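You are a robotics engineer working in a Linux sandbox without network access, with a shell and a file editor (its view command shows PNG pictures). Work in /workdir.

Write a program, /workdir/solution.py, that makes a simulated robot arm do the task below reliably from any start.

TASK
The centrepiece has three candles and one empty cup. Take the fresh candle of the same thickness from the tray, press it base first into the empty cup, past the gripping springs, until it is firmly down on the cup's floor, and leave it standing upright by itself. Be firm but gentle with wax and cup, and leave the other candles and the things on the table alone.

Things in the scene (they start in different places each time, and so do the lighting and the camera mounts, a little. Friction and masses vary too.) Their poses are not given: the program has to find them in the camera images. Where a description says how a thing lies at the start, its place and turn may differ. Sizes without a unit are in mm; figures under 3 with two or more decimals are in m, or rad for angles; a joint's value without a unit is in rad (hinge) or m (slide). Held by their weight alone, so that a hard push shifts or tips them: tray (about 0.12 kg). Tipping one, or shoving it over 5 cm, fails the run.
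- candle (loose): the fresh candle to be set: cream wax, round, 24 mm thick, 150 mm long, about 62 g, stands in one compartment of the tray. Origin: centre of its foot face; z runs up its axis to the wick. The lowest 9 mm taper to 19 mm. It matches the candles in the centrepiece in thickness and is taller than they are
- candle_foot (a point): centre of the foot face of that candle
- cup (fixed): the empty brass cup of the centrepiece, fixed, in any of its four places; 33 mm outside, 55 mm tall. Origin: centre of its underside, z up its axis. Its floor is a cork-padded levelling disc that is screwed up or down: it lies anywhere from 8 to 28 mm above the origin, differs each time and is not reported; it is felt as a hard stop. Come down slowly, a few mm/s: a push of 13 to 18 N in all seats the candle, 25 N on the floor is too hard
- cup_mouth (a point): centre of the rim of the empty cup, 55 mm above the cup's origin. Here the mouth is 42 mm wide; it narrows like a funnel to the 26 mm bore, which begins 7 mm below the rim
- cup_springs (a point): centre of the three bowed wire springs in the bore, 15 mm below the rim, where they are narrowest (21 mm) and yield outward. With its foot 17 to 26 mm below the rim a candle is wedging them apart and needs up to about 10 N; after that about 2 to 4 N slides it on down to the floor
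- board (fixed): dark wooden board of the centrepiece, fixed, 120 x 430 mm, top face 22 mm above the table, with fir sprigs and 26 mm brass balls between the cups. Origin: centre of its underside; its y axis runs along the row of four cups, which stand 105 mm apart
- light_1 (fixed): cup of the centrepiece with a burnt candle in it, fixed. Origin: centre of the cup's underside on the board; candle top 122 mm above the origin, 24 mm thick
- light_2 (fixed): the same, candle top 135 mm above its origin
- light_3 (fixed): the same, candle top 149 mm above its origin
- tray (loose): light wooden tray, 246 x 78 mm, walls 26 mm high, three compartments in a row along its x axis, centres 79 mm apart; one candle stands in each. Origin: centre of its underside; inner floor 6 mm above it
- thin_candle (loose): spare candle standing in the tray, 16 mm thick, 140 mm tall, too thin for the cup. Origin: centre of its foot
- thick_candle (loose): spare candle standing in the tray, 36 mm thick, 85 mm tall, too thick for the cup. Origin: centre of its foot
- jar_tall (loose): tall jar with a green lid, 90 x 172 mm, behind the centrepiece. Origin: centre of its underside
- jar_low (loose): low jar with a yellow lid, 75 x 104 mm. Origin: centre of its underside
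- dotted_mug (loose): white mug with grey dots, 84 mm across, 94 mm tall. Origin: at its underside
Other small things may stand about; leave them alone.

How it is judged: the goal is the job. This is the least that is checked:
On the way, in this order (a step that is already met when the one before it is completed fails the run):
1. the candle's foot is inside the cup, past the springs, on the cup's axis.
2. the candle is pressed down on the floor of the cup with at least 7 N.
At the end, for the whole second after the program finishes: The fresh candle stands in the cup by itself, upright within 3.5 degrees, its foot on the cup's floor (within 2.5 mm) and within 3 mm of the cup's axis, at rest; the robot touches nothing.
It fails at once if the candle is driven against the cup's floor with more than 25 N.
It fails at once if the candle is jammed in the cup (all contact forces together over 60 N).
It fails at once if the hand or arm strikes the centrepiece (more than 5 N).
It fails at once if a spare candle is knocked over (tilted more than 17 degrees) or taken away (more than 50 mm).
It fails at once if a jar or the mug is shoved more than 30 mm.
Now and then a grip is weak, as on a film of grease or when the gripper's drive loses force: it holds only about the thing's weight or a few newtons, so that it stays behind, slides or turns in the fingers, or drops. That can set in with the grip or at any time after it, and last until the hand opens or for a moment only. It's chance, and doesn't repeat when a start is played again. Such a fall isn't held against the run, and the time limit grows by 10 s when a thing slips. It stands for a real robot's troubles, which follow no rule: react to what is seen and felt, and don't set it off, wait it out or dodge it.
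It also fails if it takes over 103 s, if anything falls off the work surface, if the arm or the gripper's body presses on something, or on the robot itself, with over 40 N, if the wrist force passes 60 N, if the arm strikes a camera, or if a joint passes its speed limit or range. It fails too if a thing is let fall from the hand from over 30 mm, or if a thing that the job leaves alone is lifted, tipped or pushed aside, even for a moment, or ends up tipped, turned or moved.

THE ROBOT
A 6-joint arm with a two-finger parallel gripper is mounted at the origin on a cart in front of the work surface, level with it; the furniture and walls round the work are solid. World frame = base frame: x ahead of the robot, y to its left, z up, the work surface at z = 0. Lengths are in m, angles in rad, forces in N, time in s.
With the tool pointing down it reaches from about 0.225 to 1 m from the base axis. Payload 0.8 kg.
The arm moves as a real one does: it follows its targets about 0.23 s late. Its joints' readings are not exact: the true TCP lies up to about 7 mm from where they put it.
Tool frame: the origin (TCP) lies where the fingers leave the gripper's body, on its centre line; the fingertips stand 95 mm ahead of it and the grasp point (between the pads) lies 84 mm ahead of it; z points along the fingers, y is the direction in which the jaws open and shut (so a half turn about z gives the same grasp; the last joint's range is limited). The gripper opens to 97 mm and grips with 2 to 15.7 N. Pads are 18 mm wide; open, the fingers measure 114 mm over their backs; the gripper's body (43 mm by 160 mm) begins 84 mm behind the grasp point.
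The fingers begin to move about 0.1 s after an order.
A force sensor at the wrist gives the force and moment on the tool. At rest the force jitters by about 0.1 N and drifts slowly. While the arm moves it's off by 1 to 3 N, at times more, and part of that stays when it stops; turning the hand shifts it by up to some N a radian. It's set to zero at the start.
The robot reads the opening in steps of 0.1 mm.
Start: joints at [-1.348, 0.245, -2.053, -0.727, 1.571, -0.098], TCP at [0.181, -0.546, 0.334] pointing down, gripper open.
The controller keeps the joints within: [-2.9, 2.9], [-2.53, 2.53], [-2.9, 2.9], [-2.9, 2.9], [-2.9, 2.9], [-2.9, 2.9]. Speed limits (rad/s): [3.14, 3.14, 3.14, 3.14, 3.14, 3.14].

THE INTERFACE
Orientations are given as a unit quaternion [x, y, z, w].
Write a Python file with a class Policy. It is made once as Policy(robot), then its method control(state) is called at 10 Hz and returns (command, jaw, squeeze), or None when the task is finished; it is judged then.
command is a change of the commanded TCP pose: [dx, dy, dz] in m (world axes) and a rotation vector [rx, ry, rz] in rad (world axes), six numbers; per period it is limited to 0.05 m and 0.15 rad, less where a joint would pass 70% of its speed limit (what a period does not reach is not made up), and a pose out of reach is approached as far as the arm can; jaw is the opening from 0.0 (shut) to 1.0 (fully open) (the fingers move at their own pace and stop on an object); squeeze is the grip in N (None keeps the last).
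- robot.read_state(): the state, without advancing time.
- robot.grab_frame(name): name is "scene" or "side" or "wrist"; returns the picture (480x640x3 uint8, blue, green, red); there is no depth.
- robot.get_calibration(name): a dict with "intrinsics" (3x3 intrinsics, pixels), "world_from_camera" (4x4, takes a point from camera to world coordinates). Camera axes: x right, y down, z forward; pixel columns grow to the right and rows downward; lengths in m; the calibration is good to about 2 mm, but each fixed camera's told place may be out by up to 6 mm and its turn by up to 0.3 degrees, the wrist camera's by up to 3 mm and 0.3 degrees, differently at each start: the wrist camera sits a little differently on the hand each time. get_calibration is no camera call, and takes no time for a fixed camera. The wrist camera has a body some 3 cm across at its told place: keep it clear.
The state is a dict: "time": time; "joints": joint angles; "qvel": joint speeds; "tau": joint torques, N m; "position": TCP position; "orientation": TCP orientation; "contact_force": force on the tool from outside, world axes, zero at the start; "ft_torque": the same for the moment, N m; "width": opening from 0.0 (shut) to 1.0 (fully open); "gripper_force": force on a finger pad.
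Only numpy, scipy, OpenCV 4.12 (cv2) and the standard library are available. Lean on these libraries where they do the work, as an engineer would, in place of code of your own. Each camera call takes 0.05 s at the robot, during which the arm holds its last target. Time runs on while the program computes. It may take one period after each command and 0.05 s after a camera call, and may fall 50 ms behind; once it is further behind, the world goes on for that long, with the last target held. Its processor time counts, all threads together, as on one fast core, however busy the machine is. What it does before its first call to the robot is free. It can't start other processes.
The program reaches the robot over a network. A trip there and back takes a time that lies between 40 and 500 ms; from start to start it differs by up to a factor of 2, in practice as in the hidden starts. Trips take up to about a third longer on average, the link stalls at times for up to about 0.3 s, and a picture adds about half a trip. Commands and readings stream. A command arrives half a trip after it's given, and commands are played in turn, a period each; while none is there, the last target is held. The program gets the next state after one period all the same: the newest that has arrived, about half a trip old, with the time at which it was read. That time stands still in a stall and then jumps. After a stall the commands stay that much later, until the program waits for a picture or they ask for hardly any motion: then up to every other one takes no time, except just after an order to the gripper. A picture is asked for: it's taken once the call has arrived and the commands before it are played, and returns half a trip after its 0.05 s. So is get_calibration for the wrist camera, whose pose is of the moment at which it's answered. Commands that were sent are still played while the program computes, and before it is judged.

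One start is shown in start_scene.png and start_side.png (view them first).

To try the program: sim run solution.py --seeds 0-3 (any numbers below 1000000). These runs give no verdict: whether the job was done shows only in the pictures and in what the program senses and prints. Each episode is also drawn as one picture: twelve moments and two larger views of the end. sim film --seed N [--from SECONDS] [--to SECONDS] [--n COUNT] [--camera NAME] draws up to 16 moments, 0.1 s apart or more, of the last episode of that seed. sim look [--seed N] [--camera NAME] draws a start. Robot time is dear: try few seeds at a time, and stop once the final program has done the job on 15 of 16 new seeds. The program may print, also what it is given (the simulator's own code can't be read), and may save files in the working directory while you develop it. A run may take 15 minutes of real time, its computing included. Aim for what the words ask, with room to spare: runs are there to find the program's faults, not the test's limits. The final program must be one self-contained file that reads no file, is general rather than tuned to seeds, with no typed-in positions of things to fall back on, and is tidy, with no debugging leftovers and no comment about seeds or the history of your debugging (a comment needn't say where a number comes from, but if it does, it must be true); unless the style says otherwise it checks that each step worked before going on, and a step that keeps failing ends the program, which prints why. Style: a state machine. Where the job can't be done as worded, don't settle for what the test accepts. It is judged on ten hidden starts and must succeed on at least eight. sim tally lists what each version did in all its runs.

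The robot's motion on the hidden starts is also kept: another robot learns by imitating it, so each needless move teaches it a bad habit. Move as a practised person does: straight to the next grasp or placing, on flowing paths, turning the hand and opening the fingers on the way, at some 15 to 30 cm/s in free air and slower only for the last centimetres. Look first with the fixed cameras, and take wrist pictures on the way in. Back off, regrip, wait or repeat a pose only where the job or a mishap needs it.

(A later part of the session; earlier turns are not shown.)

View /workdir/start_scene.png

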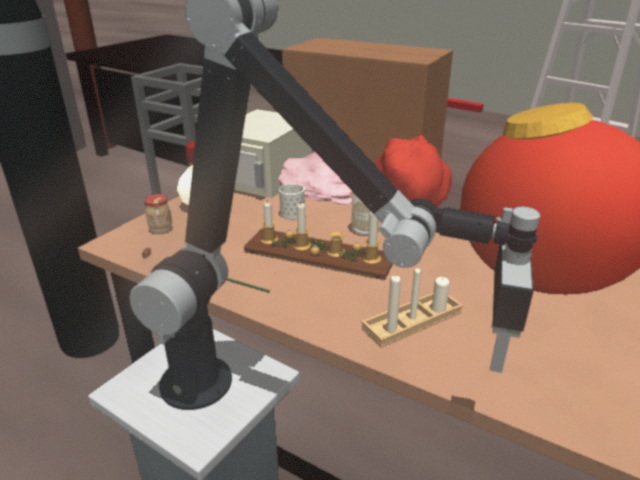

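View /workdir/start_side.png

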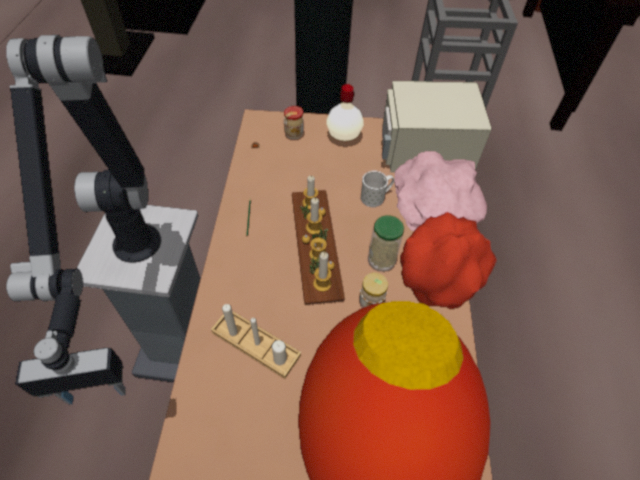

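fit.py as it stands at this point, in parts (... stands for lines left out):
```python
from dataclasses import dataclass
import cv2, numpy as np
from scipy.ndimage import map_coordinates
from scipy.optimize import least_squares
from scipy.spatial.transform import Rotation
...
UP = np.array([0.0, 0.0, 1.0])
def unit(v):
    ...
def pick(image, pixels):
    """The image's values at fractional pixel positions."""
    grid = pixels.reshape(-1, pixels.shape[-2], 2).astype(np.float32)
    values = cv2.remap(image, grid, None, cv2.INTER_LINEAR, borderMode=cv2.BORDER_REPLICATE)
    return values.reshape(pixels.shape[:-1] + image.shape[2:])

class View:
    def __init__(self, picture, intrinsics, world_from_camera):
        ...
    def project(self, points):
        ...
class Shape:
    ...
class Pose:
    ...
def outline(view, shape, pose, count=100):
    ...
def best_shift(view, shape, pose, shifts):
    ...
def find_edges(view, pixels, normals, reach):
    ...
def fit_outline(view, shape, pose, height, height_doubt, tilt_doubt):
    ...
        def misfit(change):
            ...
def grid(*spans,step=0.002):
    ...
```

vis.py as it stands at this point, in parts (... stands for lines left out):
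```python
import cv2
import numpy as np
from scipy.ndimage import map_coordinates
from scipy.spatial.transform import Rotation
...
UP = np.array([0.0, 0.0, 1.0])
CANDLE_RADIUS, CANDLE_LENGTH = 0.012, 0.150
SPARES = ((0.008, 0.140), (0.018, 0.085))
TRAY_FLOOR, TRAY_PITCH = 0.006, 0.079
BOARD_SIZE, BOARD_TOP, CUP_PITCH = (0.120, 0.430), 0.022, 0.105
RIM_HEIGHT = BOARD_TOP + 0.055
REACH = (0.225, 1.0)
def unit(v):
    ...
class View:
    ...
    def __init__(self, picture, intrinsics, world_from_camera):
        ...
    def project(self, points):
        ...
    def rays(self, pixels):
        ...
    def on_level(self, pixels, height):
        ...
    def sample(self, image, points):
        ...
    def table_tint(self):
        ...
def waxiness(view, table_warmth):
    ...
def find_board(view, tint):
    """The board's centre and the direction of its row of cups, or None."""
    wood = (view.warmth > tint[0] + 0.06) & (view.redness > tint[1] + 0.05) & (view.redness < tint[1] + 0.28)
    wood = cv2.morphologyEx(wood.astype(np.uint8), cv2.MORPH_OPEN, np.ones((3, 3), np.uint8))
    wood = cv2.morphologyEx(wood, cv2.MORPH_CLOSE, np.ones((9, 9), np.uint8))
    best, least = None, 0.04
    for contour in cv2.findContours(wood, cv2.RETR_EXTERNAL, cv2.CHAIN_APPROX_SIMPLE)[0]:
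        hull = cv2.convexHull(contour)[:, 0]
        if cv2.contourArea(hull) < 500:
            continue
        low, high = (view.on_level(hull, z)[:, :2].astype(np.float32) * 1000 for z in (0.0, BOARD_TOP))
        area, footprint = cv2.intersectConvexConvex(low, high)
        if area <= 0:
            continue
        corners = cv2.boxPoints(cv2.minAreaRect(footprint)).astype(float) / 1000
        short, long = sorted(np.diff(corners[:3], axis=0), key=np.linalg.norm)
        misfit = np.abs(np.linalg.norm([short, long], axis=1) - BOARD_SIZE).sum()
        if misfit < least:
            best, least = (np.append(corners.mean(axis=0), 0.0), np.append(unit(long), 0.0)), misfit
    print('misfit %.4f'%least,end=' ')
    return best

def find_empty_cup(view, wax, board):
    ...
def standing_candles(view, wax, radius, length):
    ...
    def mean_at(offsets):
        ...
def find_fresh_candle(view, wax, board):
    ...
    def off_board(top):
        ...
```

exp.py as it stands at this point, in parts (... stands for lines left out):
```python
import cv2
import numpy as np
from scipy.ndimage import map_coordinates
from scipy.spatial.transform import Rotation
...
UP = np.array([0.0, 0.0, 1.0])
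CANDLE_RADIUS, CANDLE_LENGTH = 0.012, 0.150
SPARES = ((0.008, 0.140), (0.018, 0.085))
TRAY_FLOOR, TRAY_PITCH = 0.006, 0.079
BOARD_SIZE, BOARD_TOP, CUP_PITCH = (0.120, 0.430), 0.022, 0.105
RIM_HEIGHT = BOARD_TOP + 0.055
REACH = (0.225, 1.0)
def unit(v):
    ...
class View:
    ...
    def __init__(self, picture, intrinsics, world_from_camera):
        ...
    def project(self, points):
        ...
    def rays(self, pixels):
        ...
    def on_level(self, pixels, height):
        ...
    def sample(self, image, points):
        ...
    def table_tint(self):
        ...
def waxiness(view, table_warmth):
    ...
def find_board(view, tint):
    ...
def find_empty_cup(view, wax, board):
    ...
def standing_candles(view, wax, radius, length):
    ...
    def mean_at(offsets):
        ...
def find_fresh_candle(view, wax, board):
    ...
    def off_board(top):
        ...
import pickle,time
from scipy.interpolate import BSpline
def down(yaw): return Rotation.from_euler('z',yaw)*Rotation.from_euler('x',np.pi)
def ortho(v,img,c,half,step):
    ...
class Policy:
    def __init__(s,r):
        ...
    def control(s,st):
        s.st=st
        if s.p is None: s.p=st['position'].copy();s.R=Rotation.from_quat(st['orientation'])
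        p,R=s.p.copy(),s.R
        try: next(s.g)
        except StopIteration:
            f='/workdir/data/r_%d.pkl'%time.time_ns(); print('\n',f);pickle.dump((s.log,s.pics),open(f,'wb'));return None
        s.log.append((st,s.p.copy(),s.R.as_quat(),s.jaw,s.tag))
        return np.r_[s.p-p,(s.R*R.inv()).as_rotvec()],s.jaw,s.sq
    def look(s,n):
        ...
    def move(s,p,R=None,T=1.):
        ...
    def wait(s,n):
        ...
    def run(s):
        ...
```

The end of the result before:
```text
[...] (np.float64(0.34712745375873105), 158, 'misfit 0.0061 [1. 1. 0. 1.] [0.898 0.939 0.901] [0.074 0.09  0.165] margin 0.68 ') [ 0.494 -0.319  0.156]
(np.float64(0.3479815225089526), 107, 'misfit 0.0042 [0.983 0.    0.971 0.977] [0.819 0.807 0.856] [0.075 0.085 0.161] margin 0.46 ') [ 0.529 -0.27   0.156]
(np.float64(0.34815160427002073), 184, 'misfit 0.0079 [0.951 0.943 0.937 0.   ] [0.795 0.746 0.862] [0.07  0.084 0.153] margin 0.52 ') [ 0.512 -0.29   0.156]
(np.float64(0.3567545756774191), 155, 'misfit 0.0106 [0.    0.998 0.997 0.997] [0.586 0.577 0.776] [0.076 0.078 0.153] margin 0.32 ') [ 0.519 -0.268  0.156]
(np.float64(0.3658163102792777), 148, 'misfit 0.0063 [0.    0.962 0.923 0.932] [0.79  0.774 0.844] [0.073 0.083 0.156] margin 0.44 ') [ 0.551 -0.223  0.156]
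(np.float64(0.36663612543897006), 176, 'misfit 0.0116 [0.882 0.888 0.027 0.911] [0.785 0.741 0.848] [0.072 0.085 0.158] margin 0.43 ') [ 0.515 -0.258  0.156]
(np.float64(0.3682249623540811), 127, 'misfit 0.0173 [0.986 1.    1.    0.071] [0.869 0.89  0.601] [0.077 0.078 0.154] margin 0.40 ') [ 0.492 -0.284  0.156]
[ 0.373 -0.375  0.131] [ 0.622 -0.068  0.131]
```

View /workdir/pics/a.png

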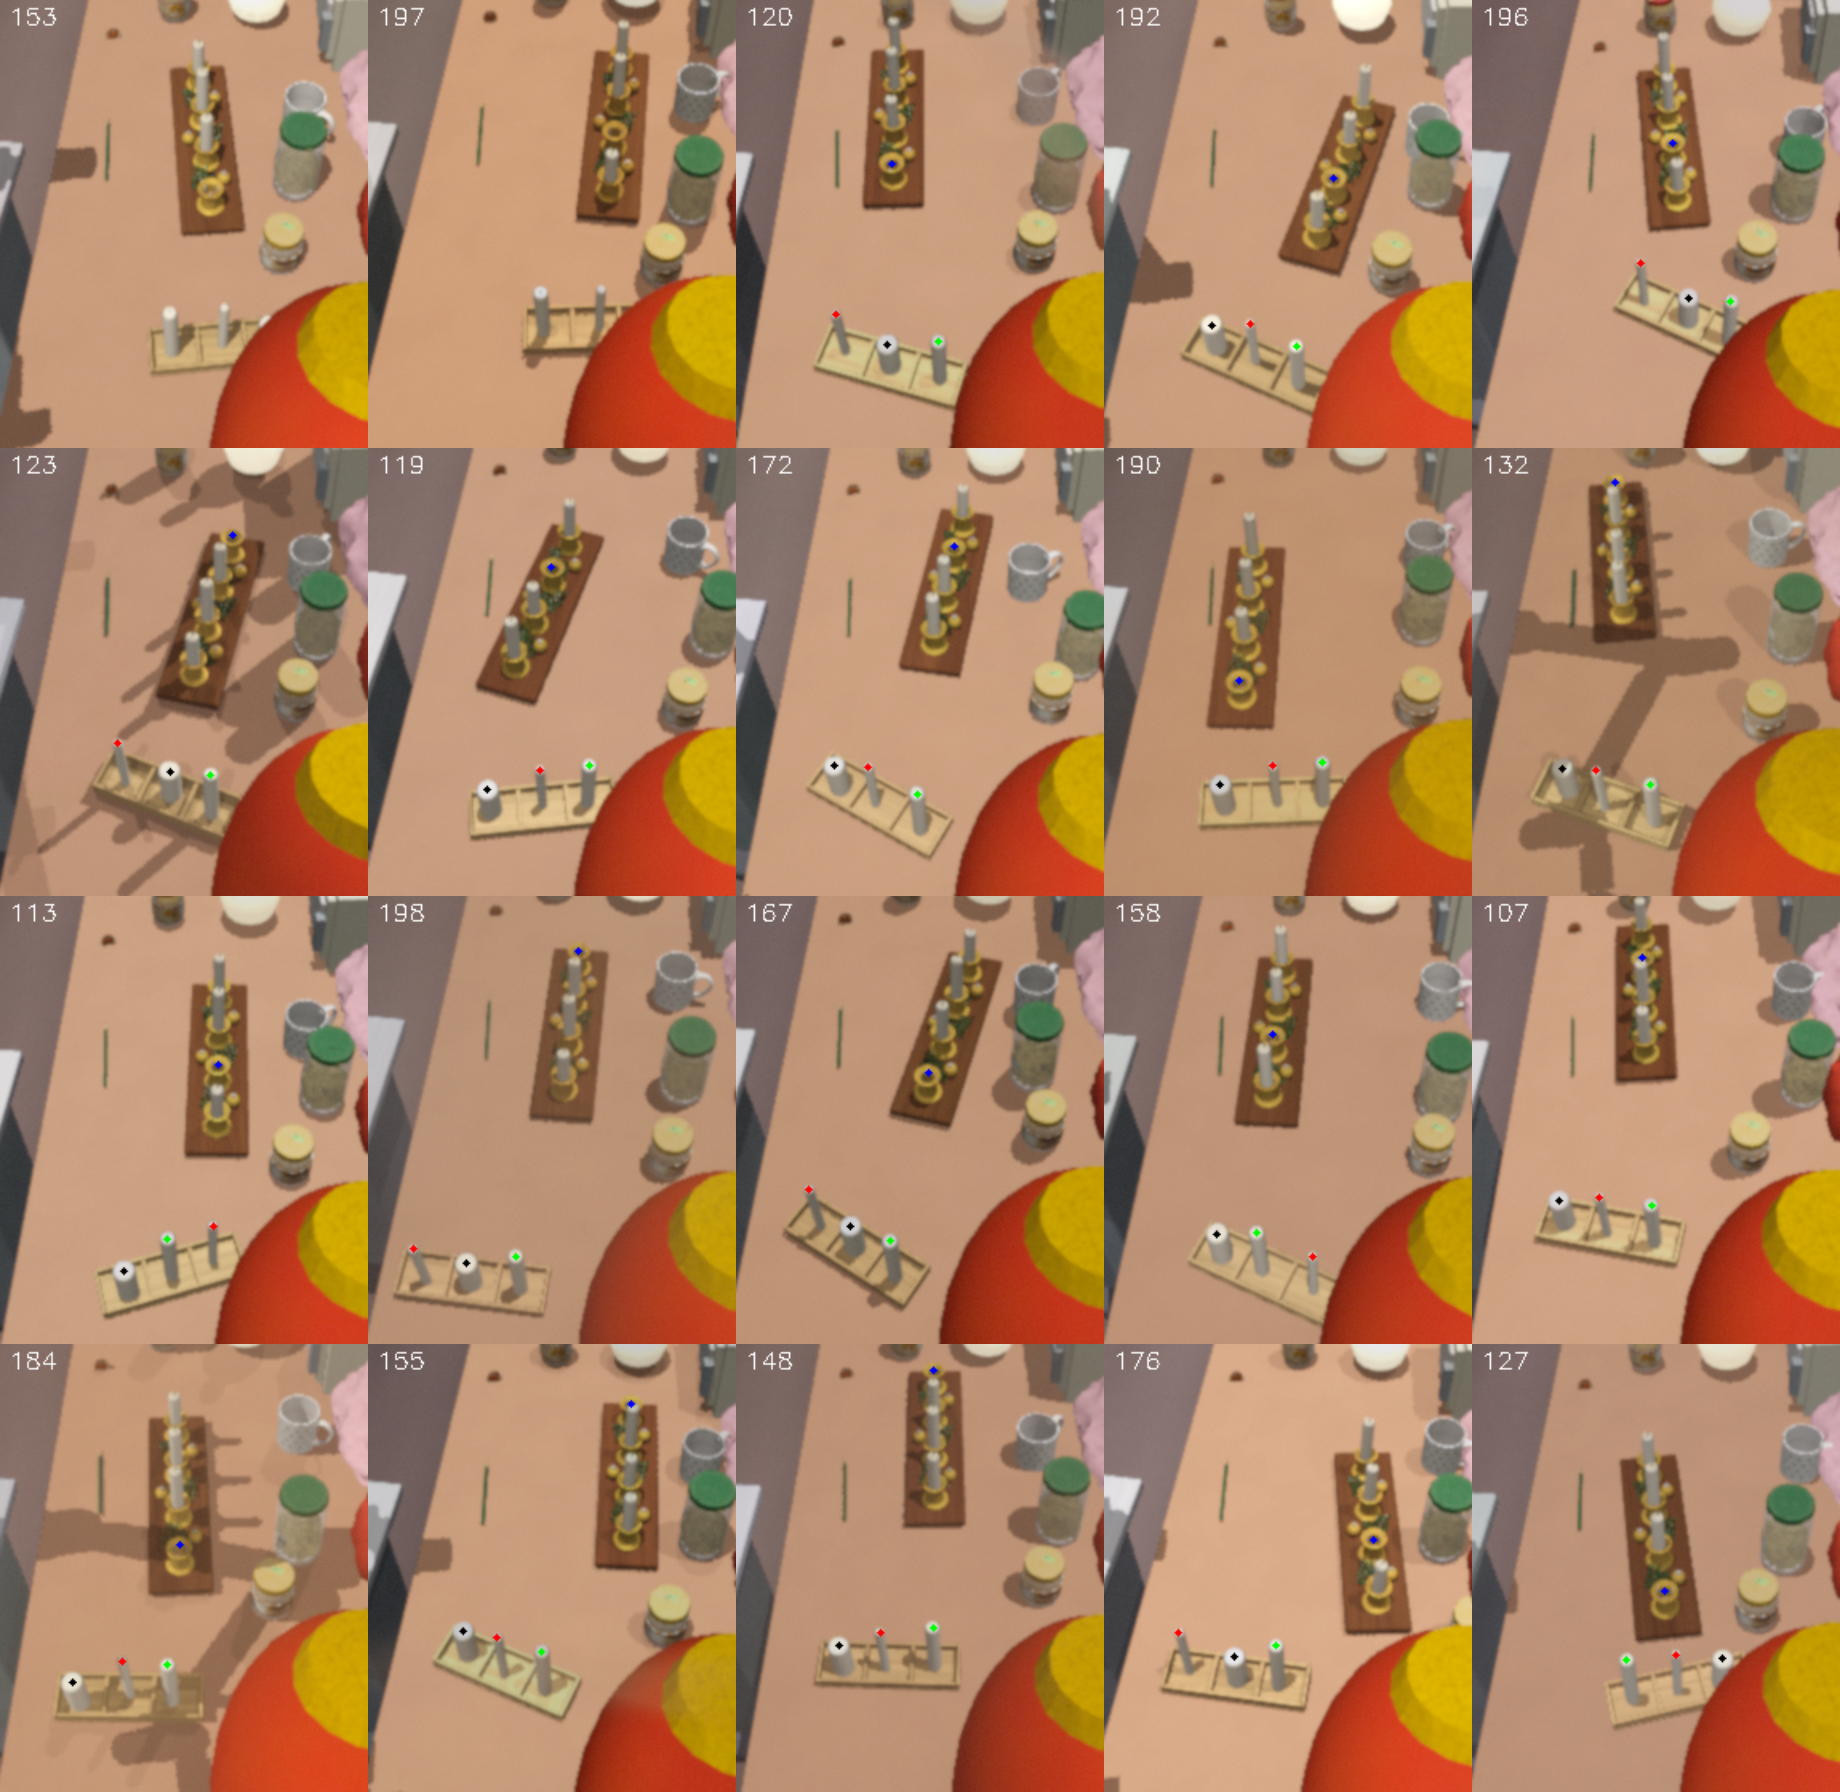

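```bash
cd /workdir; cat > t4.py <<'E'
import pickle
from vis import *
from scipy.optimize import least_squares
np.set_printoptions(precision=4,suppress=True,linewidth=200)
O=[];Dr=[]
for i in range(0,20,2):
  d=pickle.load(open(f'data/s{i}.pkl','rb'))
  for n,pt in(('side',(420,440)),('scene',(600,200))):
    v=View(d[n],**d[n+'_cal']);m=cv2.morphologyEx(np.uint8(v.warmth>.58),cv2.MORPH_OPEN,cv2.getStructuringElement(2,(15,15)))
    c=max(cv2.findContours(m,0,1)[0],key=cv2.contourArea)[:,0]
    if n=='side': c=c[(c[:,1]<475)&(c[:,1]>325)]
    else: c=c[(c[:,0]<635)&(((c[:,1]>140)&(c[:,1]<185))|((c[:,0]>560)&(c[:,1]>230))|(c[:,0]>610))]
    r=v.rays(c[::10].astype(float));Dr+=list(r);O+=[v.eye]*len(r)
O=np.array(O);Dr=np.array(Dr)
def A(x):
    a=unit(np.r_[x[5:7],1]);return np.eye(3)/x[3]+np.outer(a,a)*(1/x[4]-1/x[3])
def f(x): return (np.linalg.norm(np.cross((O-x[:3])@A(x),unit(Dr@A(x))),axis=1)-1)*.2
r=least_squares(f,[.79,-.5,.23,.22,.2,0,0.1],loss='cauchy',f_scale=.003);print(r.x,np.median(abs(r.fun)))
u=unit(np.random.randn(40000,3));S=u@np.linalg.inv(A(r.x))+r.x[:3]
for c in[(.569,-.319),(.555,-.328),(.648,-.244),(.594,-.277),(.517,-.327)]:
    o=[]
    for t in range(-150,151,30):
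        R=Rotation.from_euler('z',np.arctan2(c[1],c[0])+np.radians(t))*Rotation.from_euler('x',np.pi)
        P=R.apply([[.098,-.021,-.057],[.02,.08,-.03],[.02,-.08,-.03],[-.02,.08,-.03],[-.02,-.08,-.03]])+[*c,.2]
        o.append(min(np.linalg.norm(S-p,axis=1).min()*np.sign(np.linalg.norm((p-r.x[:3])@A(r.x))-1) for p in P))
    print(c,np.int32(np.array(o)*1e3))
# kinematics
log=pickle.load(open('data/e0.pkl','rb'))[0]+pickle.load(open('data/e1.pkl','rb'))[0]
Q=np.array([l[0]['joints'] for l in log]);P=np.array([l[0]['position'] for l in log])
rad=P[:,0]*np.cos(Q[:,0])+P[:,1]*np.sin(Q[:,0]);lat=-P[:,0]*np.sin(Q[:,0])+P[:,1]*np.cos(Q[:,0]);print(lat.mean(),lat.std())
print(np.c_[Q,rad,P[:,2]][[0,30,50,90,120,300,480,500]])
E
python3 t4.py
```

```text
[ 0.7839 -0.5065  0.2469  0.186   0.2361 -0.1263  0.6742] 0.0031760911607352617
(0.569, -0.319) [33 12 12 21 -7  2 33 12 12 23 56]
(0.555, -0.328) [43 19 19 25  3  3 39 19 19 25 56]
(0.648, -0.244) [19 19 26 -2  7 38 19 19 30 65 76]
(0.594, -0.277) [31 23 24 14  3 27 31 23 24 47 86]
(0.517, -0.327) [81 53 52 53 35 31 61 53 52 53 80]
0.05649062355437256 6.874390086593906e-05
[[-1.3484  0.2458 -2.0532 -0.7262  1.5708 -0.0984  0.5719  0.3331]
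 [-0.453   0.209  -2.2928 -0.9328  1.5708 -0.1148  0.4937  0.2819]
 [-0.5029  0.3872 -2.3932 -1.2117  1.5708 -0.1662  0.4775  0.2018]
 [-0.2724 -0.0596 -2.188  -0.5643  1.5711 -0.1308  0.4661  0.4041]
 [ 0.4781  0.305  -1.9319 -0.6673  1.5708 -0.0919  0.6165  0.3452]
 [ 0.4772  0.4582 -2.0264 -0.9159  1.5708 -0.0934  0.6145  0.2462]
 [-0.8562  0.3598 -2.4562 -1.2473  1.571  -0.1153  0.4513  0.2018]
 [-0.8562  0.0295 -2.3293 -0.7801  1.571  -0.1153  0.4495  0.329 ]]
```

```bash
cd /workdir; cat > solution.py <<'E'
"""Set the fresh candle into the empty cup of the centrepiece.

The side camera finds the candle and the cup, the wrist camera refines both on the way in,
and the wrist force sensor guides the press. Policy is a state machine: every state is a
generator that yields once per control period and returns the state that follows.
"""
from collections import Counter, deque
from dataclasses import dataclass
from enum import Enum, auto
from itertools import product

import cv2
import numpy as np
from scipy.interpolate import make_interp_spline
from scipy.ndimage import convolve1d
from scipy.optimize import least_squares
from scipy.spatial.distance import pdist
from scipy.spatial.transform import Rotation

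cv2.setNumThreads(1)

X, Y, UP = np.eye(3)
PERIOD = 0.1

# The things.
CANDLE_RADIUS, CANDLE_LENGTH, CANDLE_WEIGHT = 0.012, 0.150, 0.6
SPARE_SIZES = ((0.008, 0.140), (0.018, 0.085))
TRAY_FLOOR, TRAY_PITCH = 0.006, 0.079
BOARD_SIZE, BOARD_TOP, CUP_PITCH = np.array([0.120, 0.430]), 0.022, 0.105
RIM_HEIGHT = BOARD_TOP + 0.055
FLOOR_DEPTHS = (0.027, 0.047)
DEPTH_DOUBT = 0.006
SEEN_DEPTH = 0.010  # The wrist camera sees a candle down to this far below the rim.

# The robot.
REACH = (0.225, 1.0)
FULL_OPENING, FINGER_LENGTH, PAD_MIDDLE = 0.097, 0.095, 0.070
SENSOR_BEHIND_TCP = 0.075
HAND_DOWN = Rotation.from_euler("x", np.pi)  # The wrist camera is then on the far side.

# The way the job is done.
OPENING, SQUEEZE = 0.054, 15.7
TOP_IN_HAND = 0.042  # From the TCP to the top of the held candle.
CARRY_HEIGHT = 0.215  # Of the foot: above the other candles and the jars.
LOOK_ABOVE_RIM = 0.055
FREE_SPEED, NEAR_SPEED, ENTRY_SPEED, PRESS_SPEED = 0.27, 0.12, 0.012, 0.005
TURN_SPEED = 0.9
SEATED_FORCE, AIMED_FORCE, SNAG_FORCE = 14.5, 16.0, 6.0
ARM_STIFFNESS = 3500.0
SIDE_YIELD = 0.0006  # m/s for each newton of side load.
MAX_TRIES = 5


def unit(v):
    return v / np.linalg.norm(v, axis=-1, keepdims=True)


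def turn_onto(a, b):
    """The shortest rotation that takes direction a to direction b."""
    return Rotation.align_vectors(b, a)[0]


def pick(image, pixels):
    """The image's values at fractional pixel positions."""
    grid = pixels.reshape(-1, pixels.shape[-2], 2).astype(np.float32)
    values = cv2.remap(image, grid, None, cv2.INTER_LINEAR, borderMode=cv2.BORDER_REPLICATE)
    return values.reshape(pixels.shape[:-1] + image.shape[2:])


class View:
    """A picture and the pose it was taken from.

    Its hue is log(blue / red) and log(green / red), less those of the table, so that
    neither shadows nor the colour of the light change it much.
    """

    def __init__(self, picture, intrinsics, world_from_camera):
        self.intrinsics = np.asarray(intrinsics)
        self.axes, self.eye = world_from_camera[:3, :3], world_from_camera[:3, 3]
        self.colour = cv2.GaussianBlur(picture.astype(np.float32), (0, 0), 0.6) + 1.0
        self.hue = np.log(self.colour[..., :2] / self.colour[..., 2:])
        pixels = np.mgrid[:picture.shape[1]:8, :picture.shape[0]:8].reshape(2, -1).T
        ground = self.on_level(pixels, 0.0)
        table = pixels[(ground[:, 0] > REACH[0]) & (np.linalg.norm(ground, axis=1) < 0.8)]
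        self.hue -= np.median(pick(self.hue, table), axis=0)

    def project(self, points):
        seen = (points - self.eye) @ (self.axes @ self.intrinsics.T)
        return seen[..., :2] / seen[..., 2:]

    def on_level(self, pixels, height):
        """Where the pixels' rays meet the level plane at that height."""
        rays = np.c_[pixels, np.ones(len(pixels))] @ (self.axes @ np.linalg.inv(self.intrinsics)).T
        return self.eye + rays * (height - self.eye[2]) / rays[:, 2:]

    def waxiness(self):
        """1 where the picture is as pale as wax, 0 on the table, wood and brass."""
        return np.clip((self.hue[..., 0] - 0.05) / 0.27, 0.0, 1.0)


# --- Finding things from afar ---------------------------------------------------------------

def find_board(view):
    """The board's centre and the direction of its row of cups, or None."""
    wood = cv2.inRange(view.hue, (-2.0, -0.45), (-0.10, -0.065))
    wood = cv2.morphologyEx(wood, cv2.MORPH_OPEN, np.ones((3, 3), np.uint8))
    wood = cv2.morphologyEx(wood, cv2.MORPH_CLOSE, np.ones((9, 9), np.uint8))
    best, least_misfit = None, 0.06
    for contour in cv2.findContours(wood, cv2.RETR_EXTERNAL, cv2.CHAIN_APPROX_SIMPLE)[0]:
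        hull = cv2.convexHull(contour)[:, 0]
        if cv2.contourArea(hull) < 500:
            continue
        low, high = (np.float32(view.on_level(hull, z)[:, :2] * 1000) for z in (0.0, BOARD_TOP))
        area, footprint = cv2.intersectConvexConvex(low, high)
        if area <= 0:
            continue
        corners = np.c_[cv2.boxPoints(cv2.minAreaRect(footprint)) / 1000, np.zeros(4)]
        sides = sorted(np.diff(corners[:3], axis=0), key=np.linalg.norm)
        misfit = np.abs(np.linalg.norm(sides, axis=1) - BOARD_SIZE).sum()
        if misfit < least_misfit:
            best, least_misfit = (corners.mean(axis=0), unit(sides[1])), misfit
    return best


def find_empty_cup(view, centre, row):
    """The mouth of the one cup that has no wax above it, or None."""
    mouths = centre + np.outer(np.arange(4) - 1.5, row) * CUP_PITCH + RIM_HEIGHT * UP
    sideways = np.outer(np.linspace(-0.008, 0.008, 5), unit(np.cross(centre - view.eye, UP)))
    upward = np.outer(np.linspace(0.02, 0.06, 9), UP)
    stems = mouths[:, None, None] + sideways[:, None] + upward
    filled = pick(view.waxiness(), view.project(stems)).mean(axis=2).max(axis=1)
    emptiest, runner_up = np.argsort(filled)[:2]
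    return mouths[emptiest] if filled[runner_up] - filled[emptiest] > 0.25 else None


def standing_candles(view, radius, length):
    """Places where a candle of that size may stand in the tray, as (score, foot), best first."""
    wax = view.waxiness()
    narrow = cv2.morphologyEx(wax, cv2.MORPH_TOPHAT, np.ones((1, 25), np.uint8))
    tops = view.on_level(np.argwhere(narrow > 0.55)[:, ::-1], TRAY_FLOOR + length)
    tops = tops[(tops[:, 0] > REACH[0]) & (np.linalg.norm(tops, axis=1) < REACH[1])]
    if not len(tops):
        return []
    wax[view.hue[..., 0] < -0.9] = 0.4  # Something gaudy is in the way: no evidence either way.
    across = unit(np.cross(tops - view.eye, UP))
    away = np.cross(UP, across)

    def mean_at(image, offsets):
        a, b, c = np.array(offsets).T[..., None, None]
        return pick(image, view.project(tops + a * across + b * away + c * UP)).mean(axis=0)

    levels = np.linspace(0.02 - length, 0.0, 8)
    inner, outer = radius - 0.003, radius + 0.003
    flanks = (mean_at(wax, [(s * inner, 0, z) for s in (-1, 0, 1) for z in levels])
              - mean_at(wax, [(s * outer, 0, z) for s in (-1, 1) for z in levels]))
    head = mean_at(wax, [(0, inner, 0)]) - mean_at(wax, [(0, outer + 0.002, 0)])
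    foot = mean_at(wax, [(0, 0, 0.01 - length)]) - mean_at(wax, [(0, -outer, -length)])
    shine = mean_at(view.colour, [(0, inner / 2, 0)]) - mean_at(view.colour, [(0, outer, 0)])
    scores = 0.55 * flanks + 0.2 * head + 0.15 * foot + 0.1 * np.clip(shine[:, 0] / 50, -1, 1)
    found = []
    while len(found) < 10 and scores.max() > 0.25:
        best = scores.argmax()
        found.append((scores[best], tops[best] - length * UP))
        scores[np.linalg.norm(tops - tops[best], axis=1) < 0.025] = 0.0
    return found


def find_fresh_candle(view, centre, row):
    """The foot of the fresh candle, told by its size within the tray's row of three, or None."""
    def off_board(foot):
        offset = np.abs([np.cross(row, UP) @ (foot - centre), row @ (foot - centre)])
        return np.any(offset > BOARD_SIZE / 2 + 0.02)

    fresh, thin, thick = ([c for c in standing_candles(view, *size) if off_board(c[1])]
                          for size in ((CANDLE_RADIUS, CANDLE_LENGTH), *SPARE_SIZES))
    best, best_score = None, 0.9
    for group in (*product(fresh, thin, thick), *product(fresh, thin + thick)):
        scores, feet = zip(*group)
        gaps = np.sort(pdist(feet)) / TRAY_PITCH
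        expected = [1, 1, 2] if len(group) == 3 else np.clip(gaps.round(), 1, 2)
        if np.abs(gaps - expected).max() < 0.35 and sum(scores) > best_score:
            best, best_score = feet[0], sum(scores)
    return best


# --- Measuring things from close by ---------------------------------------------------------

@dataclass(frozen=True)
class Shape:
    """A round body: (radius, height) of its rings, its hue, and whether it is convex."""
    rings: tuple
    hue: tuple
    convex: bool


@dataclass(frozen=True)
class Pose:
    """Origin and axis of a round body, and the share of its outline that a picture bore out."""
    origin: np.ndarray
    axis: np.ndarray
    support: float = 0.0

    def lean(self):
        return np.arccos(np.clip(self.axis[2], -1.0, 1.0))


CANDLE = Shape(((0.0095, 0.0), (0.012, 0.009), (0.012, 0.144), (0.009, 0.150)), (0.35, 0.235), True)
CUP = Shape(((0.0238, 0.0), (0.0238, -0.002), (0.0264, -0.052), (0.0264, -0.055)), (-0.55, 0.04), False)
HUE_WEIGHTS = np.float32([1, 2])
MIN_SUPPORT = 0.5


def outline(view, shape, pose, count):
    """Points on the body's outline in that view, and their outward normals in the picture."""
    across = unit(np.cross(pose.axis, pose.origin - view.eye))
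    angles = np.linspace(0, 2 * np.pi, 48, endpoint=False)[:, None]
    circle = np.cos(angles) * across + np.sin(angles) * np.cross(pose.axis, across)
    points = np.concatenate([pose.origin + h * pose.axis + r * circle for r, h in shape.rings])
    hull = cv2.convexHull(np.float32(view.project(points)), returnPoints=False)[:, 0]
    corners = points[np.append(hull, hull[0])]
    sides = np.diff(view.project(corners), axis=0)
    run = np.append(0, np.cumsum(np.linalg.norm(sides, axis=1)))
    place = np.interp(np.linspace(0, run[-1], count, endpoint=False), run, np.arange(len(run)))
    side = place.astype(int)
    spans = np.diff(corners, axis=0)[side]
    points = corners[side] + (place - side)[:, None] * spans
    normals = unit(sides[side])[:, ::-1] * [1, -1]
    real = shape.convex | (np.linalg.norm(spans, axis=1) < 0.02)
    return points[real], normals[real]


def shifts(direction, low, high, step=0.002):
    """Trial motions (shift and turn) along a direction."""
    return np.outer(np.arange(low, high + step / 2, step), np.r_[direction, 0, 0, 0])


def turns(axis, pivot, limit, step=0.025):
    """Trial motions about an axis through a pivot, which is given from the body's origin."""
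    return np.outer(np.arange(-limit, limit + step / 2, step), np.r_[np.cross(pivot, axis), axis])


def search(view, shape, guess, *freedoms):
    """Of all combinations of the trial motions, the pose whose outline suits the picture best."""
    motions = np.zeros((1, 6))
    for freedom in freedoms:
        motions = (motions[:, None] + freedom).reshape(-1, 6)
    points, normals = outline(view, shape, guess, 50)
    moved = points + motions[:, None, :3] + np.cross(motions[:, None, 3:], points - guess.origin)
    pixels = view.project(moved)
    inside, outside = (pick(view.hue, pixels + step * normals) for step in (-3, 3))
    unlike = np.linalg.norm((inside - shape.hue) * HUE_WEIGHTS, axis=-1)
    contrast = np.linalg.norm((inside - outside) * HUE_WEIGHTS, axis=-1)
    scores = np.clip(1.6 - 4 * unlike, 0, 1) * np.clip(4 * contrast, 0.3, 1)
    shift, turn = motions[scores.mean(axis=1).argmax()].reshape(2, 3)
    return Pose(guess.origin + shift, unit(guess.axis + np.cross(turn, guess.axis)))


def find_edges(view, pixels, normals, reach):
    """Where the body's hue ends along each normal, and whether it does so within reach."""
    steps = np.arange(-reach - 1.5, reach + 1.6, 0.5)
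    hues = pick(view.hue, pixels[:, None] + steps[:, None] * normals[:, None]) * HUE_WEIGHTS
    unlike = np.linalg.norm(hues - np.median(hues[:, 0], axis=0), axis=-1)
    rise = np.minimum(unlike[:, 6:], 0.5) - 2 * unlike[:, :-6]
    edges = pixels + steps[3:-3][rise.argmax(axis=1), None] * normals
    # The true edge lies where the colours of the two sides are mixed half and half.
    steps = np.linspace(-2.5, 2.5, 11)
    for _ in range(2):
        colours = pick(view.colour, edges[:, None] + steps[:, None] * normals[:, None])
        colours = colours - colours[:, -1:]
        share = (colours * colours[:, :1]).sum(axis=-1)
        share = np.clip(share / (share[:, :1] + 1e-6), 0, 1)
        edges = edges + 0.5 * (share - 0.5).sum(axis=1, keepdims=True) * normals
    return edges, rise.max(axis=1) > 0.06


def refine(view, shape, pose, height_doubt, lean_doubt, hidden=None):
    """Fit the outline to the picture's edges, staying near the given height and axis."""
    given = pose
    for reach in (7, 4, 2):
        points, normals = outline(view, shape, pose, 100)
        if hidden:
            visible = ~hidden(points)
            points, normals = points[visible], normals[visible]
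        if len(points) < 20:
            return given
        edges, seen = find_edges(view, view.project(points), normals, reach)

        def misfit(motion):
            shift, turn = motion.reshape(2, 3)
            moved = points + shift + np.cross(turn, points - pose.origin)
            gaps = ((view.project(moved) - edges) * normals).sum(axis=1) * seen
            return np.r_[0.7 * np.arctan(gaps / (0.3 + 0.15 * reach)),
                         (pose.axis + np.cross(turn, pose.axis) - given.axis) / lean_doubt,
                         (pose.origin + shift - given.origin)[2] / height_doubt,
                         100 * turn @ pose.axis]

        fit = least_squares(misfit, np.zeros(6), x_scale=[0.001] * 3 + [0.01] * 3,
                            max_nfev=12, ftol=1e-3)
        shift, turn = fit.x.reshape(2, 3)
        support = np.mean(seen & (np.abs(fit.fun[:len(seen)]) < 0.7))
        pose = Pose(pose.origin + shift, unit(pose.axis + np.cross(turn, pose.axis)), support)
    return pose


def measure_upright(view, shape, near):
    """The pose of a body that stands upright near the given place."""
    rough = search(view, shape, Pose(near, UP), shifts(X, -0.03, 0.03), shifts(Y, -0.03, 0.03))
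    return refine(view, shape, rough, 0.005, 0.006)


def measure_held_candle(view, guess, tcp, hand):
    """The pose of the candle between the fingers, in which it may have slid or turned."""
    def behind_pad(points):
        _, y, z = hand.inv().apply(points - tcp).T
        return (y < -0.006) & (z > 0.03) & (z < FINGER_LENGTH + 0.02)

    ahead, across = hand.apply([X, Y])
    rough = search(view, CANDLE, guess, shifts(ahead, -0.006, 0.006),
                   shifts(across, -0.004, 0.004), shifts(guess.axis, -0.008, 0.008))
    pose = refine(view, CANDLE, rough, 0.01, 0.02, behind_pad)
    if pose.support > 0.85:
        return pose
    pads = tcp + hand.apply(PAD_MIDDLE * UP)
    poses = [pose]
    for slide in (-0.015, 0.005, 0.025, 0.045):
        slid = Pose(guess.origin - slide * guess.axis, guess.axis)
        rough = search(view, CANDLE, slid, shifts(ahead, -0.009, 0.009, 0.003),
                       shifts(across, -0.002, 0.002), shifts(guess.axis, -0.008, 0.008, 0.004),
                       turns(across, pads - slid.origin, 0.3, 0.03))
        poses.append(refine(view, CANDLE, rough, 0.01, 0.02, behind_pad))
    return max(poses, key=lambda p: p.support)


def measure_candle_in_cup(view, mouth, depth):
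    """The pose of the candle that stands in the cup with its foot about that far below the rim."""
    base = mouth - SEEN_DEPTH * UP

    def fit(sunk):
        rings = tuple((r, max(h - sunk, 0.0)) for r, h in CANDLE.rings[1:])
        stem = Shape(rings, CANDLE.hue, True)
        rough = search(view, stem, Pose(base, UP), turns(X, 0 * UP, 0.25), turns(Y, 0 * UP, 0.25))
        return refine(view, stem, rough, 0.02, 0.1)

    # Only the part above the bore shows; its length is right when its base comes out at the bore.
    sunk = depth - SEEN_DEPTH
    for _ in range(3):
        stem = fit(sunk)
        foot = stem.origin - sunk * stem.axis
        sunk = max((base - foot)[2], 0.0)
    return Pose(foot, stem.axis, stem.support)


# --- The arm --------------------------------------------------------------------------------

class Arm:
    """The robot's newest state, the targets it is told to follow, and its cameras."""

    def __init__(self, robot):
        self.robot = robot
        self.state = robot.read_state()
        self.target, self.target_hand = self.tcp, self.hand
        self.opening = FULL_OPENING
        wrist = robot.get_calibration("wrist")
        self.wrist_intrinsics = wrist["intrinsics"]
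        self.tool_from_wrist = np.linalg.inv(self.world_from_tool()) @ wrist["world_from_camera"]

    @property
    def tcp(self):
        return np.array(self.state["position"])

    @property
    def hand(self):
        return Rotation.from_quat(self.state["orientation"])

    @property
    def gap(self):
        return self.state["width"] * FULL_OPENING

    @property
    def wrench(self):
        return np.r_[self.state["contact_force"], self.state["ft_torque"]]

    def world_from_tool(self):
        return np.block([[self.hand.as_matrix(), self.tcp[:, None]], [0, 0, 0, 1]])

    def holding(self):
        return abs(self.gap - 2 * CANDLE_RADIUS) < 0.003

    def look(self, camera):
        picture = self.robot.grab_frame(camera)
        self.state = self.robot.read_state()
        if camera == "wrist":
            return View(picture, self.wrist_intrinsics, self.world_from_tool() @ self.tool_from_wrist)
        calibration = self.robot.get_calibration(camera)
        return View(picture, calibration["intrinsics"], np.asarray(calibration["world_from_camera"]))

    def wait(self, seconds, until=lambda: False):
        """Hold the target; returns whether the condition came true in that time."""
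        for _ in range(round(seconds / PERIOD)):
            if until():
                return True
            yield
        return until()

    def look_closely(self):
        """A wrist picture, taken as the arm catches up with its target."""
        yield from self.wait(0.2)
        return self.look("wrist")

    def glide(self, legs, hand=None, point=0 * UP, turn_from=0, abort=lambda: False):
        """Lead a point of the tool along (place, speed) legs with rounded corners.

        The hand turns on the way, between the start of leg turn_from and that of the last leg.
        Returns False if aborted.
        """
        first_hand = self.target_hand
        turn = np.zeros(3) if hand is None else (hand * first_hand.inv()).as_rotvec()
        places = np.array([self.target + first_hand.apply(point)] + [place for place, _ in legs])
        durations = np.linalg.norm(np.diff(places, axis=0), axis=1) / [s for _, s in legs] + 1e-3
        turning = slice(turn_from, max(len(legs) - 1, turn_from + 1))
        durations[turning] *= max(1.0, np.linalg.norm(turn) / TURN_SPEED / durations[turning].sum())
        times = np.append(0.0, np.cumsum(durations))
        turned = np.interp(times, times[[turning.start, turning.stop]], [0.0, 1.0])
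        ticks = np.clip(np.arange(-1, np.ceil(times[-1] / PERIOD) + 3) * PERIOD, 0.0, times[-1])
        path = make_interp_spline(times, np.c_[places, turned], k=1)(ticks)
        for step in convolve1d(path, np.array([2, 3, 3, 3, 2]) / 13, axis=0, mode="nearest"):
            if abort():
                return False
            self.target_hand = Rotation.from_rotvec(step[3] * turn) * first_hand
            self.target = step[:3] - self.target_hand.apply(point)
            yield
        return True


# --- The job --------------------------------------------------------------------------------

class State(Enum):
    SURVEY = auto()
    REACH = auto()
    GRASP = auto()
    CARRY = auto()
    ALIGN = auto()
    PRESS = auto()
    RELEASE = auto()
    INSPECT = auto()
    BACK_OFF = auto()
    REGRIP = auto()
    SEARCH = auto()
    DONE = auto()


class Policy:
    def __init__(self, robot):
        self.arm = Arm(robot)
        self.candle = None  # Its pose in the world while it is not held.
        self.held = None  # Its pose in the tool frame while it is.
        self.mouth = None
        self.in_cup = False
        self.unloaded = None  # The wrench while the held candle touches nothing.
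        self.trouble = None
        self.steps = self.run()

    def control(self, state):
        arm = self.arm
        arm.state = state
        target, target_hand = arm.target, arm.target_hand
        if next(self.steps, State.DONE) is State.DONE:
            return None
        turn = (arm.target_hand * target_hand.inv()).as_rotvec()
        return np.r_[arm.target - target, turn], arm.opening / FULL_OPENING, SQUEEZE

    def run(self):
        state, tries = State.SURVEY, Counter()
        while state is not State.DONE:
            tries[state] += 1
            if tries[state] > MAX_TRIES:
                print(f"Giving up after {MAX_TRIES} tries of {state.name}: {self.trouble}.")
                return
            state = yield from getattr(self, state.name.lower())()

    def mishap(self, trouble, remedy):
        self.trouble = trouble
        print(f"{self.arm.state['time']:.1f} s: {trouble}; next: {remedy.name}.")
        return remedy

    def held_in_world(self):
        hand = self.arm.hand
        return Pose(self.arm.tcp + hand.apply(self.held.origin), hand.apply(self.held.axis))

    def upright_hand(self):
        """The orientation nearest to the present one that holds the candle upright."""
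        hand = self.arm.target_hand
        return turn_onto(hand.apply(self.held.axis), UP) * hand

    def depth(self, candle):
        return (self.mouth - candle.origin)[2]

    def survey(self):
        """Find the empty cup and the fresh candle with the fixed cameras."""
        board = foot = None
        for camera in ("side", "scene"):
            view = self.arm.look(camera)
            board = board or find_board(view)
            if board and self.mouth is None:
                self.mouth = find_empty_cup(view, *board)
            if board and foot is None:
                foot = find_fresh_candle(view, *board)
            if self.mouth is not None and foot is not None:
                self.candle = Pose(foot, UP)
                return State.REACH
        yield
        return self.mishap("the empty cup or the fresh candle is not to be seen", State.SURVEY)

    def reach(self):
        """Bring the fingertips just above the candle and measure where it stands."""
        arm = self.arm
        arm.opening = OPENING
        hover = self.candle.origin + (CANDLE_LENGTH + FINGER_LENGTH + 0.025) * UP
        bend = hover + 0.03 * UP + 0.08 * (arm.target - hover)
        yield from arm.glide([(bend, FREE_SPEED), (hover, NEAR_SPEED)], HAND_DOWN)
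        view = yield from arm.look_closely()
        candle = measure_upright(view, CANDLE, self.candle.origin)
        if candle.support < MIN_SUPPORT:
            return self.mishap("the fresh candle is not under the hand", State.SURVEY)
        self.candle = Pose(candle.origin + 0.8 * CANDLE_LENGTH * (candle.axis - UP), UP)
        return State.GRASP

    def grasp(self):
        """Come down along the candle and grip its upper end with the whole length of the pads."""
        arm, candle = self.arm, self.candle
        place = candle.origin + (CANDLE_LENGTH + TOP_IN_HAND) * candle.axis
        bend = place + 0.7 * ((arm.target - place) @ candle.axis) * candle.axis
        hand = turn_onto(arm.target_hand.apply(-UP), candle.axis) * arm.target_hand
        yield from arm.glide([(bend, NEAR_SPEED), (place, NEAR_SPEED)], hand)
        yield from arm.wait(PERIOD)
        self.unloaded = arm.wrench - CANDLE_WEIGHT * np.r_[UP, 0, 0, 0]
        arm.opening = 0.0
        gripped = yield from arm.wait(1.5, lambda: arm.holding() and arm.state["gripper_force"] > SQUEEZE / 2)
        if not gripped:
            return self.mishap("no firm grip on the candle", State.REGRIP if self.in_cup else State.SEARCH)
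        self.held = Pose((CANDLE_LENGTH + TOP_IN_HAND) * UP, -UP)
        if not self.in_cup:
            return State.CARRY
        foot = self.mouth - self.depth(candle) * UP
        yield from arm.glide([(foot, PRESS_SPEED)], self.upright_hand(), self.held.origin)
        return State.PRESS

    def carry(self):
        """Lift the candle and take it in one arch to above the cup."""
        arm = self.arm
        start, end = (np.r_[p[:2], CARRY_HEIGHT] for p in (self.held_in_world().origin, self.mouth))
        onward = 0.03 * unit(end - start)
        legs = [(start - 0.05 * UP, FREE_SPEED), (start + onward, FREE_SPEED),
                (end - onward, FREE_SPEED), (end - 0.04 * UP, FREE_SPEED),
                (self.mouth + LOOK_ABOVE_RIM * UP, NEAR_SPEED)]
        arrived = yield from arm.glide(legs, self.upright_hand(), self.held.origin, turn_from=1,
                                       abort=lambda: not arm.holding())
        return State.ALIGN if arrived else self.mishap("the candle slipped out", State.SEARCH)

    def align(self):
        """Measure cup and candle in one picture and bring the foot into the cup's mouth."""
        arm = self.arm
        view = yield from arm.look_closely()
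        self.unloaded = arm.wrench
        if not arm.holding():
            return self.mishap("the candle slipped out", State.SEARCH)
        cup = measure_upright(view, CUP, np.r_[self.mouth[:2], RIM_HEIGHT])
        candle = measure_held_candle(view, self.held_in_world(), arm.tcp, arm.hand)
        if candle.support >= MIN_SUPPORT:
            self.held = Pose(*arm.hand.inv().apply([candle.origin - arm.tcp, candle.axis]))
        if min(cup.support, candle.support) < MIN_SUPPORT:
            return self.mishap("the cup or the held candle is not seen clearly", State.BACK_OFF)
        self.mouth = cup.origin
        clearance = max(-0.5 * self.depth(candle), 0.015)
        legs = [(self.mouth + clearance * UP, NEAR_SPEED), (self.mouth + 0.003 * UP, NEAR_SPEED / 2)]
        yield from arm.glide(legs, self.upright_hand(), self.held.origin, abort=lambda: not arm.holding())
        return State.PRESS

    def press(self):
        """Feed the candle down, yielding to side loads, until the cup's floor stops it."""
        arm = self.arm
        under_way = deque(maxlen=5)  # Steps that are ordered but not yet felt.
        last_time, firm_readings = None, 0
        for _ in range(round(25 / PERIOD)):
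            if arm.state["time"] == last_time:
                yield
                continue
            last_time = arm.state["time"]
            self.candle = self.held_in_world()
            depth = self.depth(self.candle)
            load = arm.wrench - self.unloaded
            push = load[2]
            if not arm.holding():
                return self.mishap("the candle slipped out", State.SEARCH)
            if push > (SNAG_FORCE if depth < 0.010 else SEATED_FORCE) and depth < FLOOR_DEPTHS[0] - DEPTH_DOUBT:
                return self.mishap("the candle caught in the cup's mouth", State.BACK_OFF)
            if depth > FLOOR_DEPTHS[1] + DEPTH_DOUBT:
                return self.mishap("the fingers slid down the candle", State.REGRIP)
            firm_readings = firm_readings + 1 if push > SEATED_FORCE else 0
            if firm_readings == 4:
                return State.RELEASE
            margin = (AIMED_FORCE - push) / ARM_STIFFNESS
            if depth < 0.006 and push < SNAG_FORCE / 2:
                step = ENTRY_SPEED * PERIOD
            else:
                step = np.clip(0.5 * (margin - sum(under_way)), -PRESS_SPEED * PERIOD, PRESS_SPEED * PERIOD)
            under_way.append(min(step, PRESS_SPEED * PERIOD))
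            # The moment gives the side load on the foot with far less noise than the force does.
            lever = (arm.tcp - self.mouth)[2] + SENSOR_BEHIND_TCP
            side_load = np.clip(np.cross(UP, load[3:]) / lever, -5.0, 5.0)
            arm.target = arm.target + SIDE_YIELD * PERIOD * side_load - step * UP
            yield
        return self.mishap("the push does not build up", State.REGRIP)

    def let_go(self):
        """Take the load off the arm, so that it does not spring, and open the fingers."""
        arm = self.arm
        arm.target = np.r_[arm.target[:2], arm.tcp[2] - 0.001]
        yield from arm.wait(0.2)
        arm.opening = OPENING
        return (yield from arm.wait(1.5, lambda: arm.gap > 2 * CANDLE_RADIUS + 0.004))

    def release(self):
        """Let go and withdraw straight up."""
        arm = self.arm
        if not (yield from self.let_go()):
            return self.mishap("the fingers do not open", State.RELEASE)
        self.in_cup = True
        height = self.candle.origin[2] + CANDLE_LENGTH + FINGER_LENGTH + 0.03
        yield from arm.glide([(np.r_[arm.target[:2], height], 0.16)])
        return State.INSPECT

    def inspect(self):
        """Check that the candle stands deep and upright in the cup."""
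        view = yield from self.arm.look_closely()
        candle = measure_candle_in_cup(view, self.mouth, self.depth(self.candle))
        if candle.support < MIN_SUPPORT:
            return self.mishap("the set candle is not seen clearly", State.INSPECT)
        self.candle = candle
        if candle.lean() > np.radians(3.0):
            return self.mishap("the candle leans", State.GRASP)
        print(f"The candle stands {1000 * self.depth(candle):.0f} mm deep in the cup, "
              f"{np.degrees(candle.lean()):.1f} degrees from upright.")
        return State.DONE

    def back_off(self):
        """Lift the foot clear of the cup for another look."""
        above = self.mouth + (LOOK_ABOVE_RIM + 0.02) * UP
        yield from self.arm.glide([(above, NEAR_SPEED)], point=self.held.origin)
        self.in_cup = False
        return State.ALIGN

    def regrip(self):
        """Let go of the candle in the cup and measure how it stands."""
        yield from self.let_go()
        return State.DONE

    def search(self):
        yield
        return State.DONE
E
cat > devtail.py <<'E'

import pickle as _pk, time as _t
np.set_printoptions(precision=1,suppress=True,linewidth=200)
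def _wrap(n):
    f=globals()[n]
    def g(*a,**k):
        t=_t.process_time();p=f(*a,**k)
        print(' ',n,None if p is None else (str(p.origin*1e3),str(np.degrees(p.axis[:2])),'%.2f'%p.support),'cpu %.3f'%(_t.process_time()-t));return p
    globals()[n]=g
for _n in [n for n in globals() if n.startswith('measure_')]: _wrap(_n)
class _R:
    def __init__(s,r): s.r=r;s.pics=[];s.read_state=r.read_state;s.get_calibration=r.get_calibration
    def grab_frame(s,n):
        im=s.r.grab_frame(n);a=s.p.arm;a.state=st=s.r.read_state()
        c=dict(intrinsics=a.wrist_intrinsics,world_from_camera=a.world_from_tool()@a.tool_from_wrist) if n=='wrist' else s.r.get_calibration(n)
        s.pics.append((n,im,c,st));return im
_P=Policy
class Policy(_P):
    def __init__(s,r):
        s._r=_R(r);s._r.p=s;s.log=[];s.tag='';s.k=0;s.seq=[];super().__init__(s._r)
        for st in State:
            n=st.name.lower()
            if hasattr(s,n):
                def g(f=getattr(s,n),n=n): s.tag=n;s.k=0;s.seq.append('%s@%.1f'%(n,s.arm.state['time']));return f()
                setattr(s,n,g)
    def fault(s,o): return o
    def control(s,st):
        try: o=super().control(st)
        except Exception:
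            import traceback;print(traceback.format_exc());o=None
        s.k+=1
        s.log.append((st,s.arm.target,s.arm.target_hand.as_quat(),s.arm.opening,s.tag))
        if s.tag=='release' and s.k==1: print('  felt depth %.1f'%(s.depth(s.candle)*1e3),'load',s.arm.wrench-s.unloaded,'xy off',(s.candle.origin-s.mouth)[:2]*1e3)
        if o is None:
            print(' '.join(s.seq));print('  min grip %.1f'%min([l[0]['gripper_force'] for l in s.log if l[4] in('carry','align','press')]+[99]))
            s._r.grab_frame('scene');s._r.grab_frame('side')
            f='/workdir/data/r_%d.pkl'%_t.time_ns(); print(f);_pk.dump((s.log,s._r.pics),open(f,'wb'));return None
        return s.fault(o)
E
cat > run.sh <<'E'
#!/bin/bash
cat solution.py devtail.py $2 > dev.py
sim run dev.py --seeds $1 > out.txt; awk '/^seed/{s=$2; sub(":","",s)} /pkl/{system("mv "$1" data/r"s".pkl")}' out.txt; grep -v -e pkl -e printed: out.txt | sed 's/peaks (.*): //'
E
./run.sh 0-3
```

```text
seed 0: ran (22.47 s)
  {'wrist_N': 18.16, 'joint_speed': 0.25}
      measure_upright ('[ 475.1 -166.6    9.2]', '[-0.3 -0. ]', '0.81') cpu 0.016
      measure_upright ('[523.4 334.5  76.4]', '[ 0.  -0.1]', '0.66') cpu 0.012
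      measure_held_candle ('[519.8 334.3 132.4]', '[-0.4 -0.5]', '0.95') cpu 0.012
      felt depth 37.2 load [-1.5 -2.1 15.7 -0.6  0.4  0. ] xy off [3.1 0.7]
      measure_candle_in_cup ('[522.6 334.8  43.3]', '[ 0.4 -0.2]', '0.95') cpu 0.040
    The candle stands 33 mm deep in the cup, 0.4 degrees from upright.
    survey@0.1 reach@0.3 grasp@3.2 carry@5.0 align@8.4 press@9.9 release@18.7 inspect@20.2
      min grip 15.7
seed 1: ran (22.77 s)
  {'wrist_N': 16.79, 'joint_speed': 0.28}
      measure_upright ('[ 337.  -303.4    8.5]', '[-0.2  0.2]', '0.90') cpu 0.016
      measure_upright ('[427.7 266.1  76.1]', '[ 0.1 -0.2]', '0.79') cpu 0.016
      measure_held_candle ('[428.9 257.1 131.9]', '[-0.3  0.5]', '1.00') cpu 0.012
      felt depth 39.8 load [-1.6 -2.5 15.6 -0.7  0.5 -0. ] xy off [2.8 0.5]
      measure_candle_in_cup ('[427.5 266.4  40.4]', '[0.1 0.1]', '0.91') cpu 0.036
    The candle stands 36 mm deep in the cup, 0.2 degrees from upright.
    survey@0.1 reach@0.3 grasp@3.0 carry@4.8 align@8.5 press@10.1 release@18.8 inspect@20.4
      min grip 15.6
seed 2: ran (21.11 s)
  {'wrist_N': 18.27, 'joint_speed': 0.3}
      measure_upright ('[ 390.5 -188.9    6.6]', '[-0.2  0.4]', '0.77') cpu 0.020
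      measure_upright ('[456.2  17.4  74.1]', '[-0.   0.3]', '0.69') cpu 0.016
      measure_held_candle ('[458.6  20.7 133.5]', '[-0.4 -0.1]', '0.97') cpu 0.012
      felt depth 35.4 load [-1.2  0.5 14.9  0.1  0.4  0. ] xy off [ 3.6 -1.4]
      measure_candle_in_cup ('[455.8  15.7  43.9]', '[0.4 0.2]', '0.95') cpu 0.036
    The candle stands 30 mm deep in the cup, 0.4 degrees from upright.
    survey@0.2 reach@0.4 grasp@3.2 carry@5.0 align@7.4 press@9.0 release@17.0 inspect@18.6
      min grip 15.7
seed 3: ran (19.38 s, 0.05 s of it while the program computed)
  {'wrist_N': 16.99, 'joint_speed': 0.28}
      measure_upright ('[ 395.3 -225.3    9.2]', '[-0.4  0.1]', '0.98') cpu 0.020
      measure_upright ('[419.6  71.9  77.5]', '[-0.  0.]', '0.73') cpu 0.016
      measure_held_candle ('[420.7  64.4 132.1]', '[-0.3 -0.1]', '0.95') cpu 0.012
      felt depth 30.8 load [-3.3 -1.1 15.3 -0.2  0.8 -0. ] xy off [4.  0.3]
      measure_candle_in_cup ('[419.6  72.1  50.6]', '[0.7 0.1]', '0.99') cpu 0.040
    The candle stands 27 mm deep in the cup, 0.7 degrees from upright.
    survey@0.1 reach@0.3 grasp@3.0 carry@4.8 align@7.5 press@9.1 release@15.5 inspect@17.0
      min grip 15.7
seed 0 drawn, picture: /workdir/pics/film_26_0.png
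seed 1 drawn, picture: /workdir/pics/film_26_1.png
seed 2 drawn, picture: /workdir/pics/film_26_2.png
seed 3 drawn, picture: /workdir/pics/film_26_3.png
4 run
```

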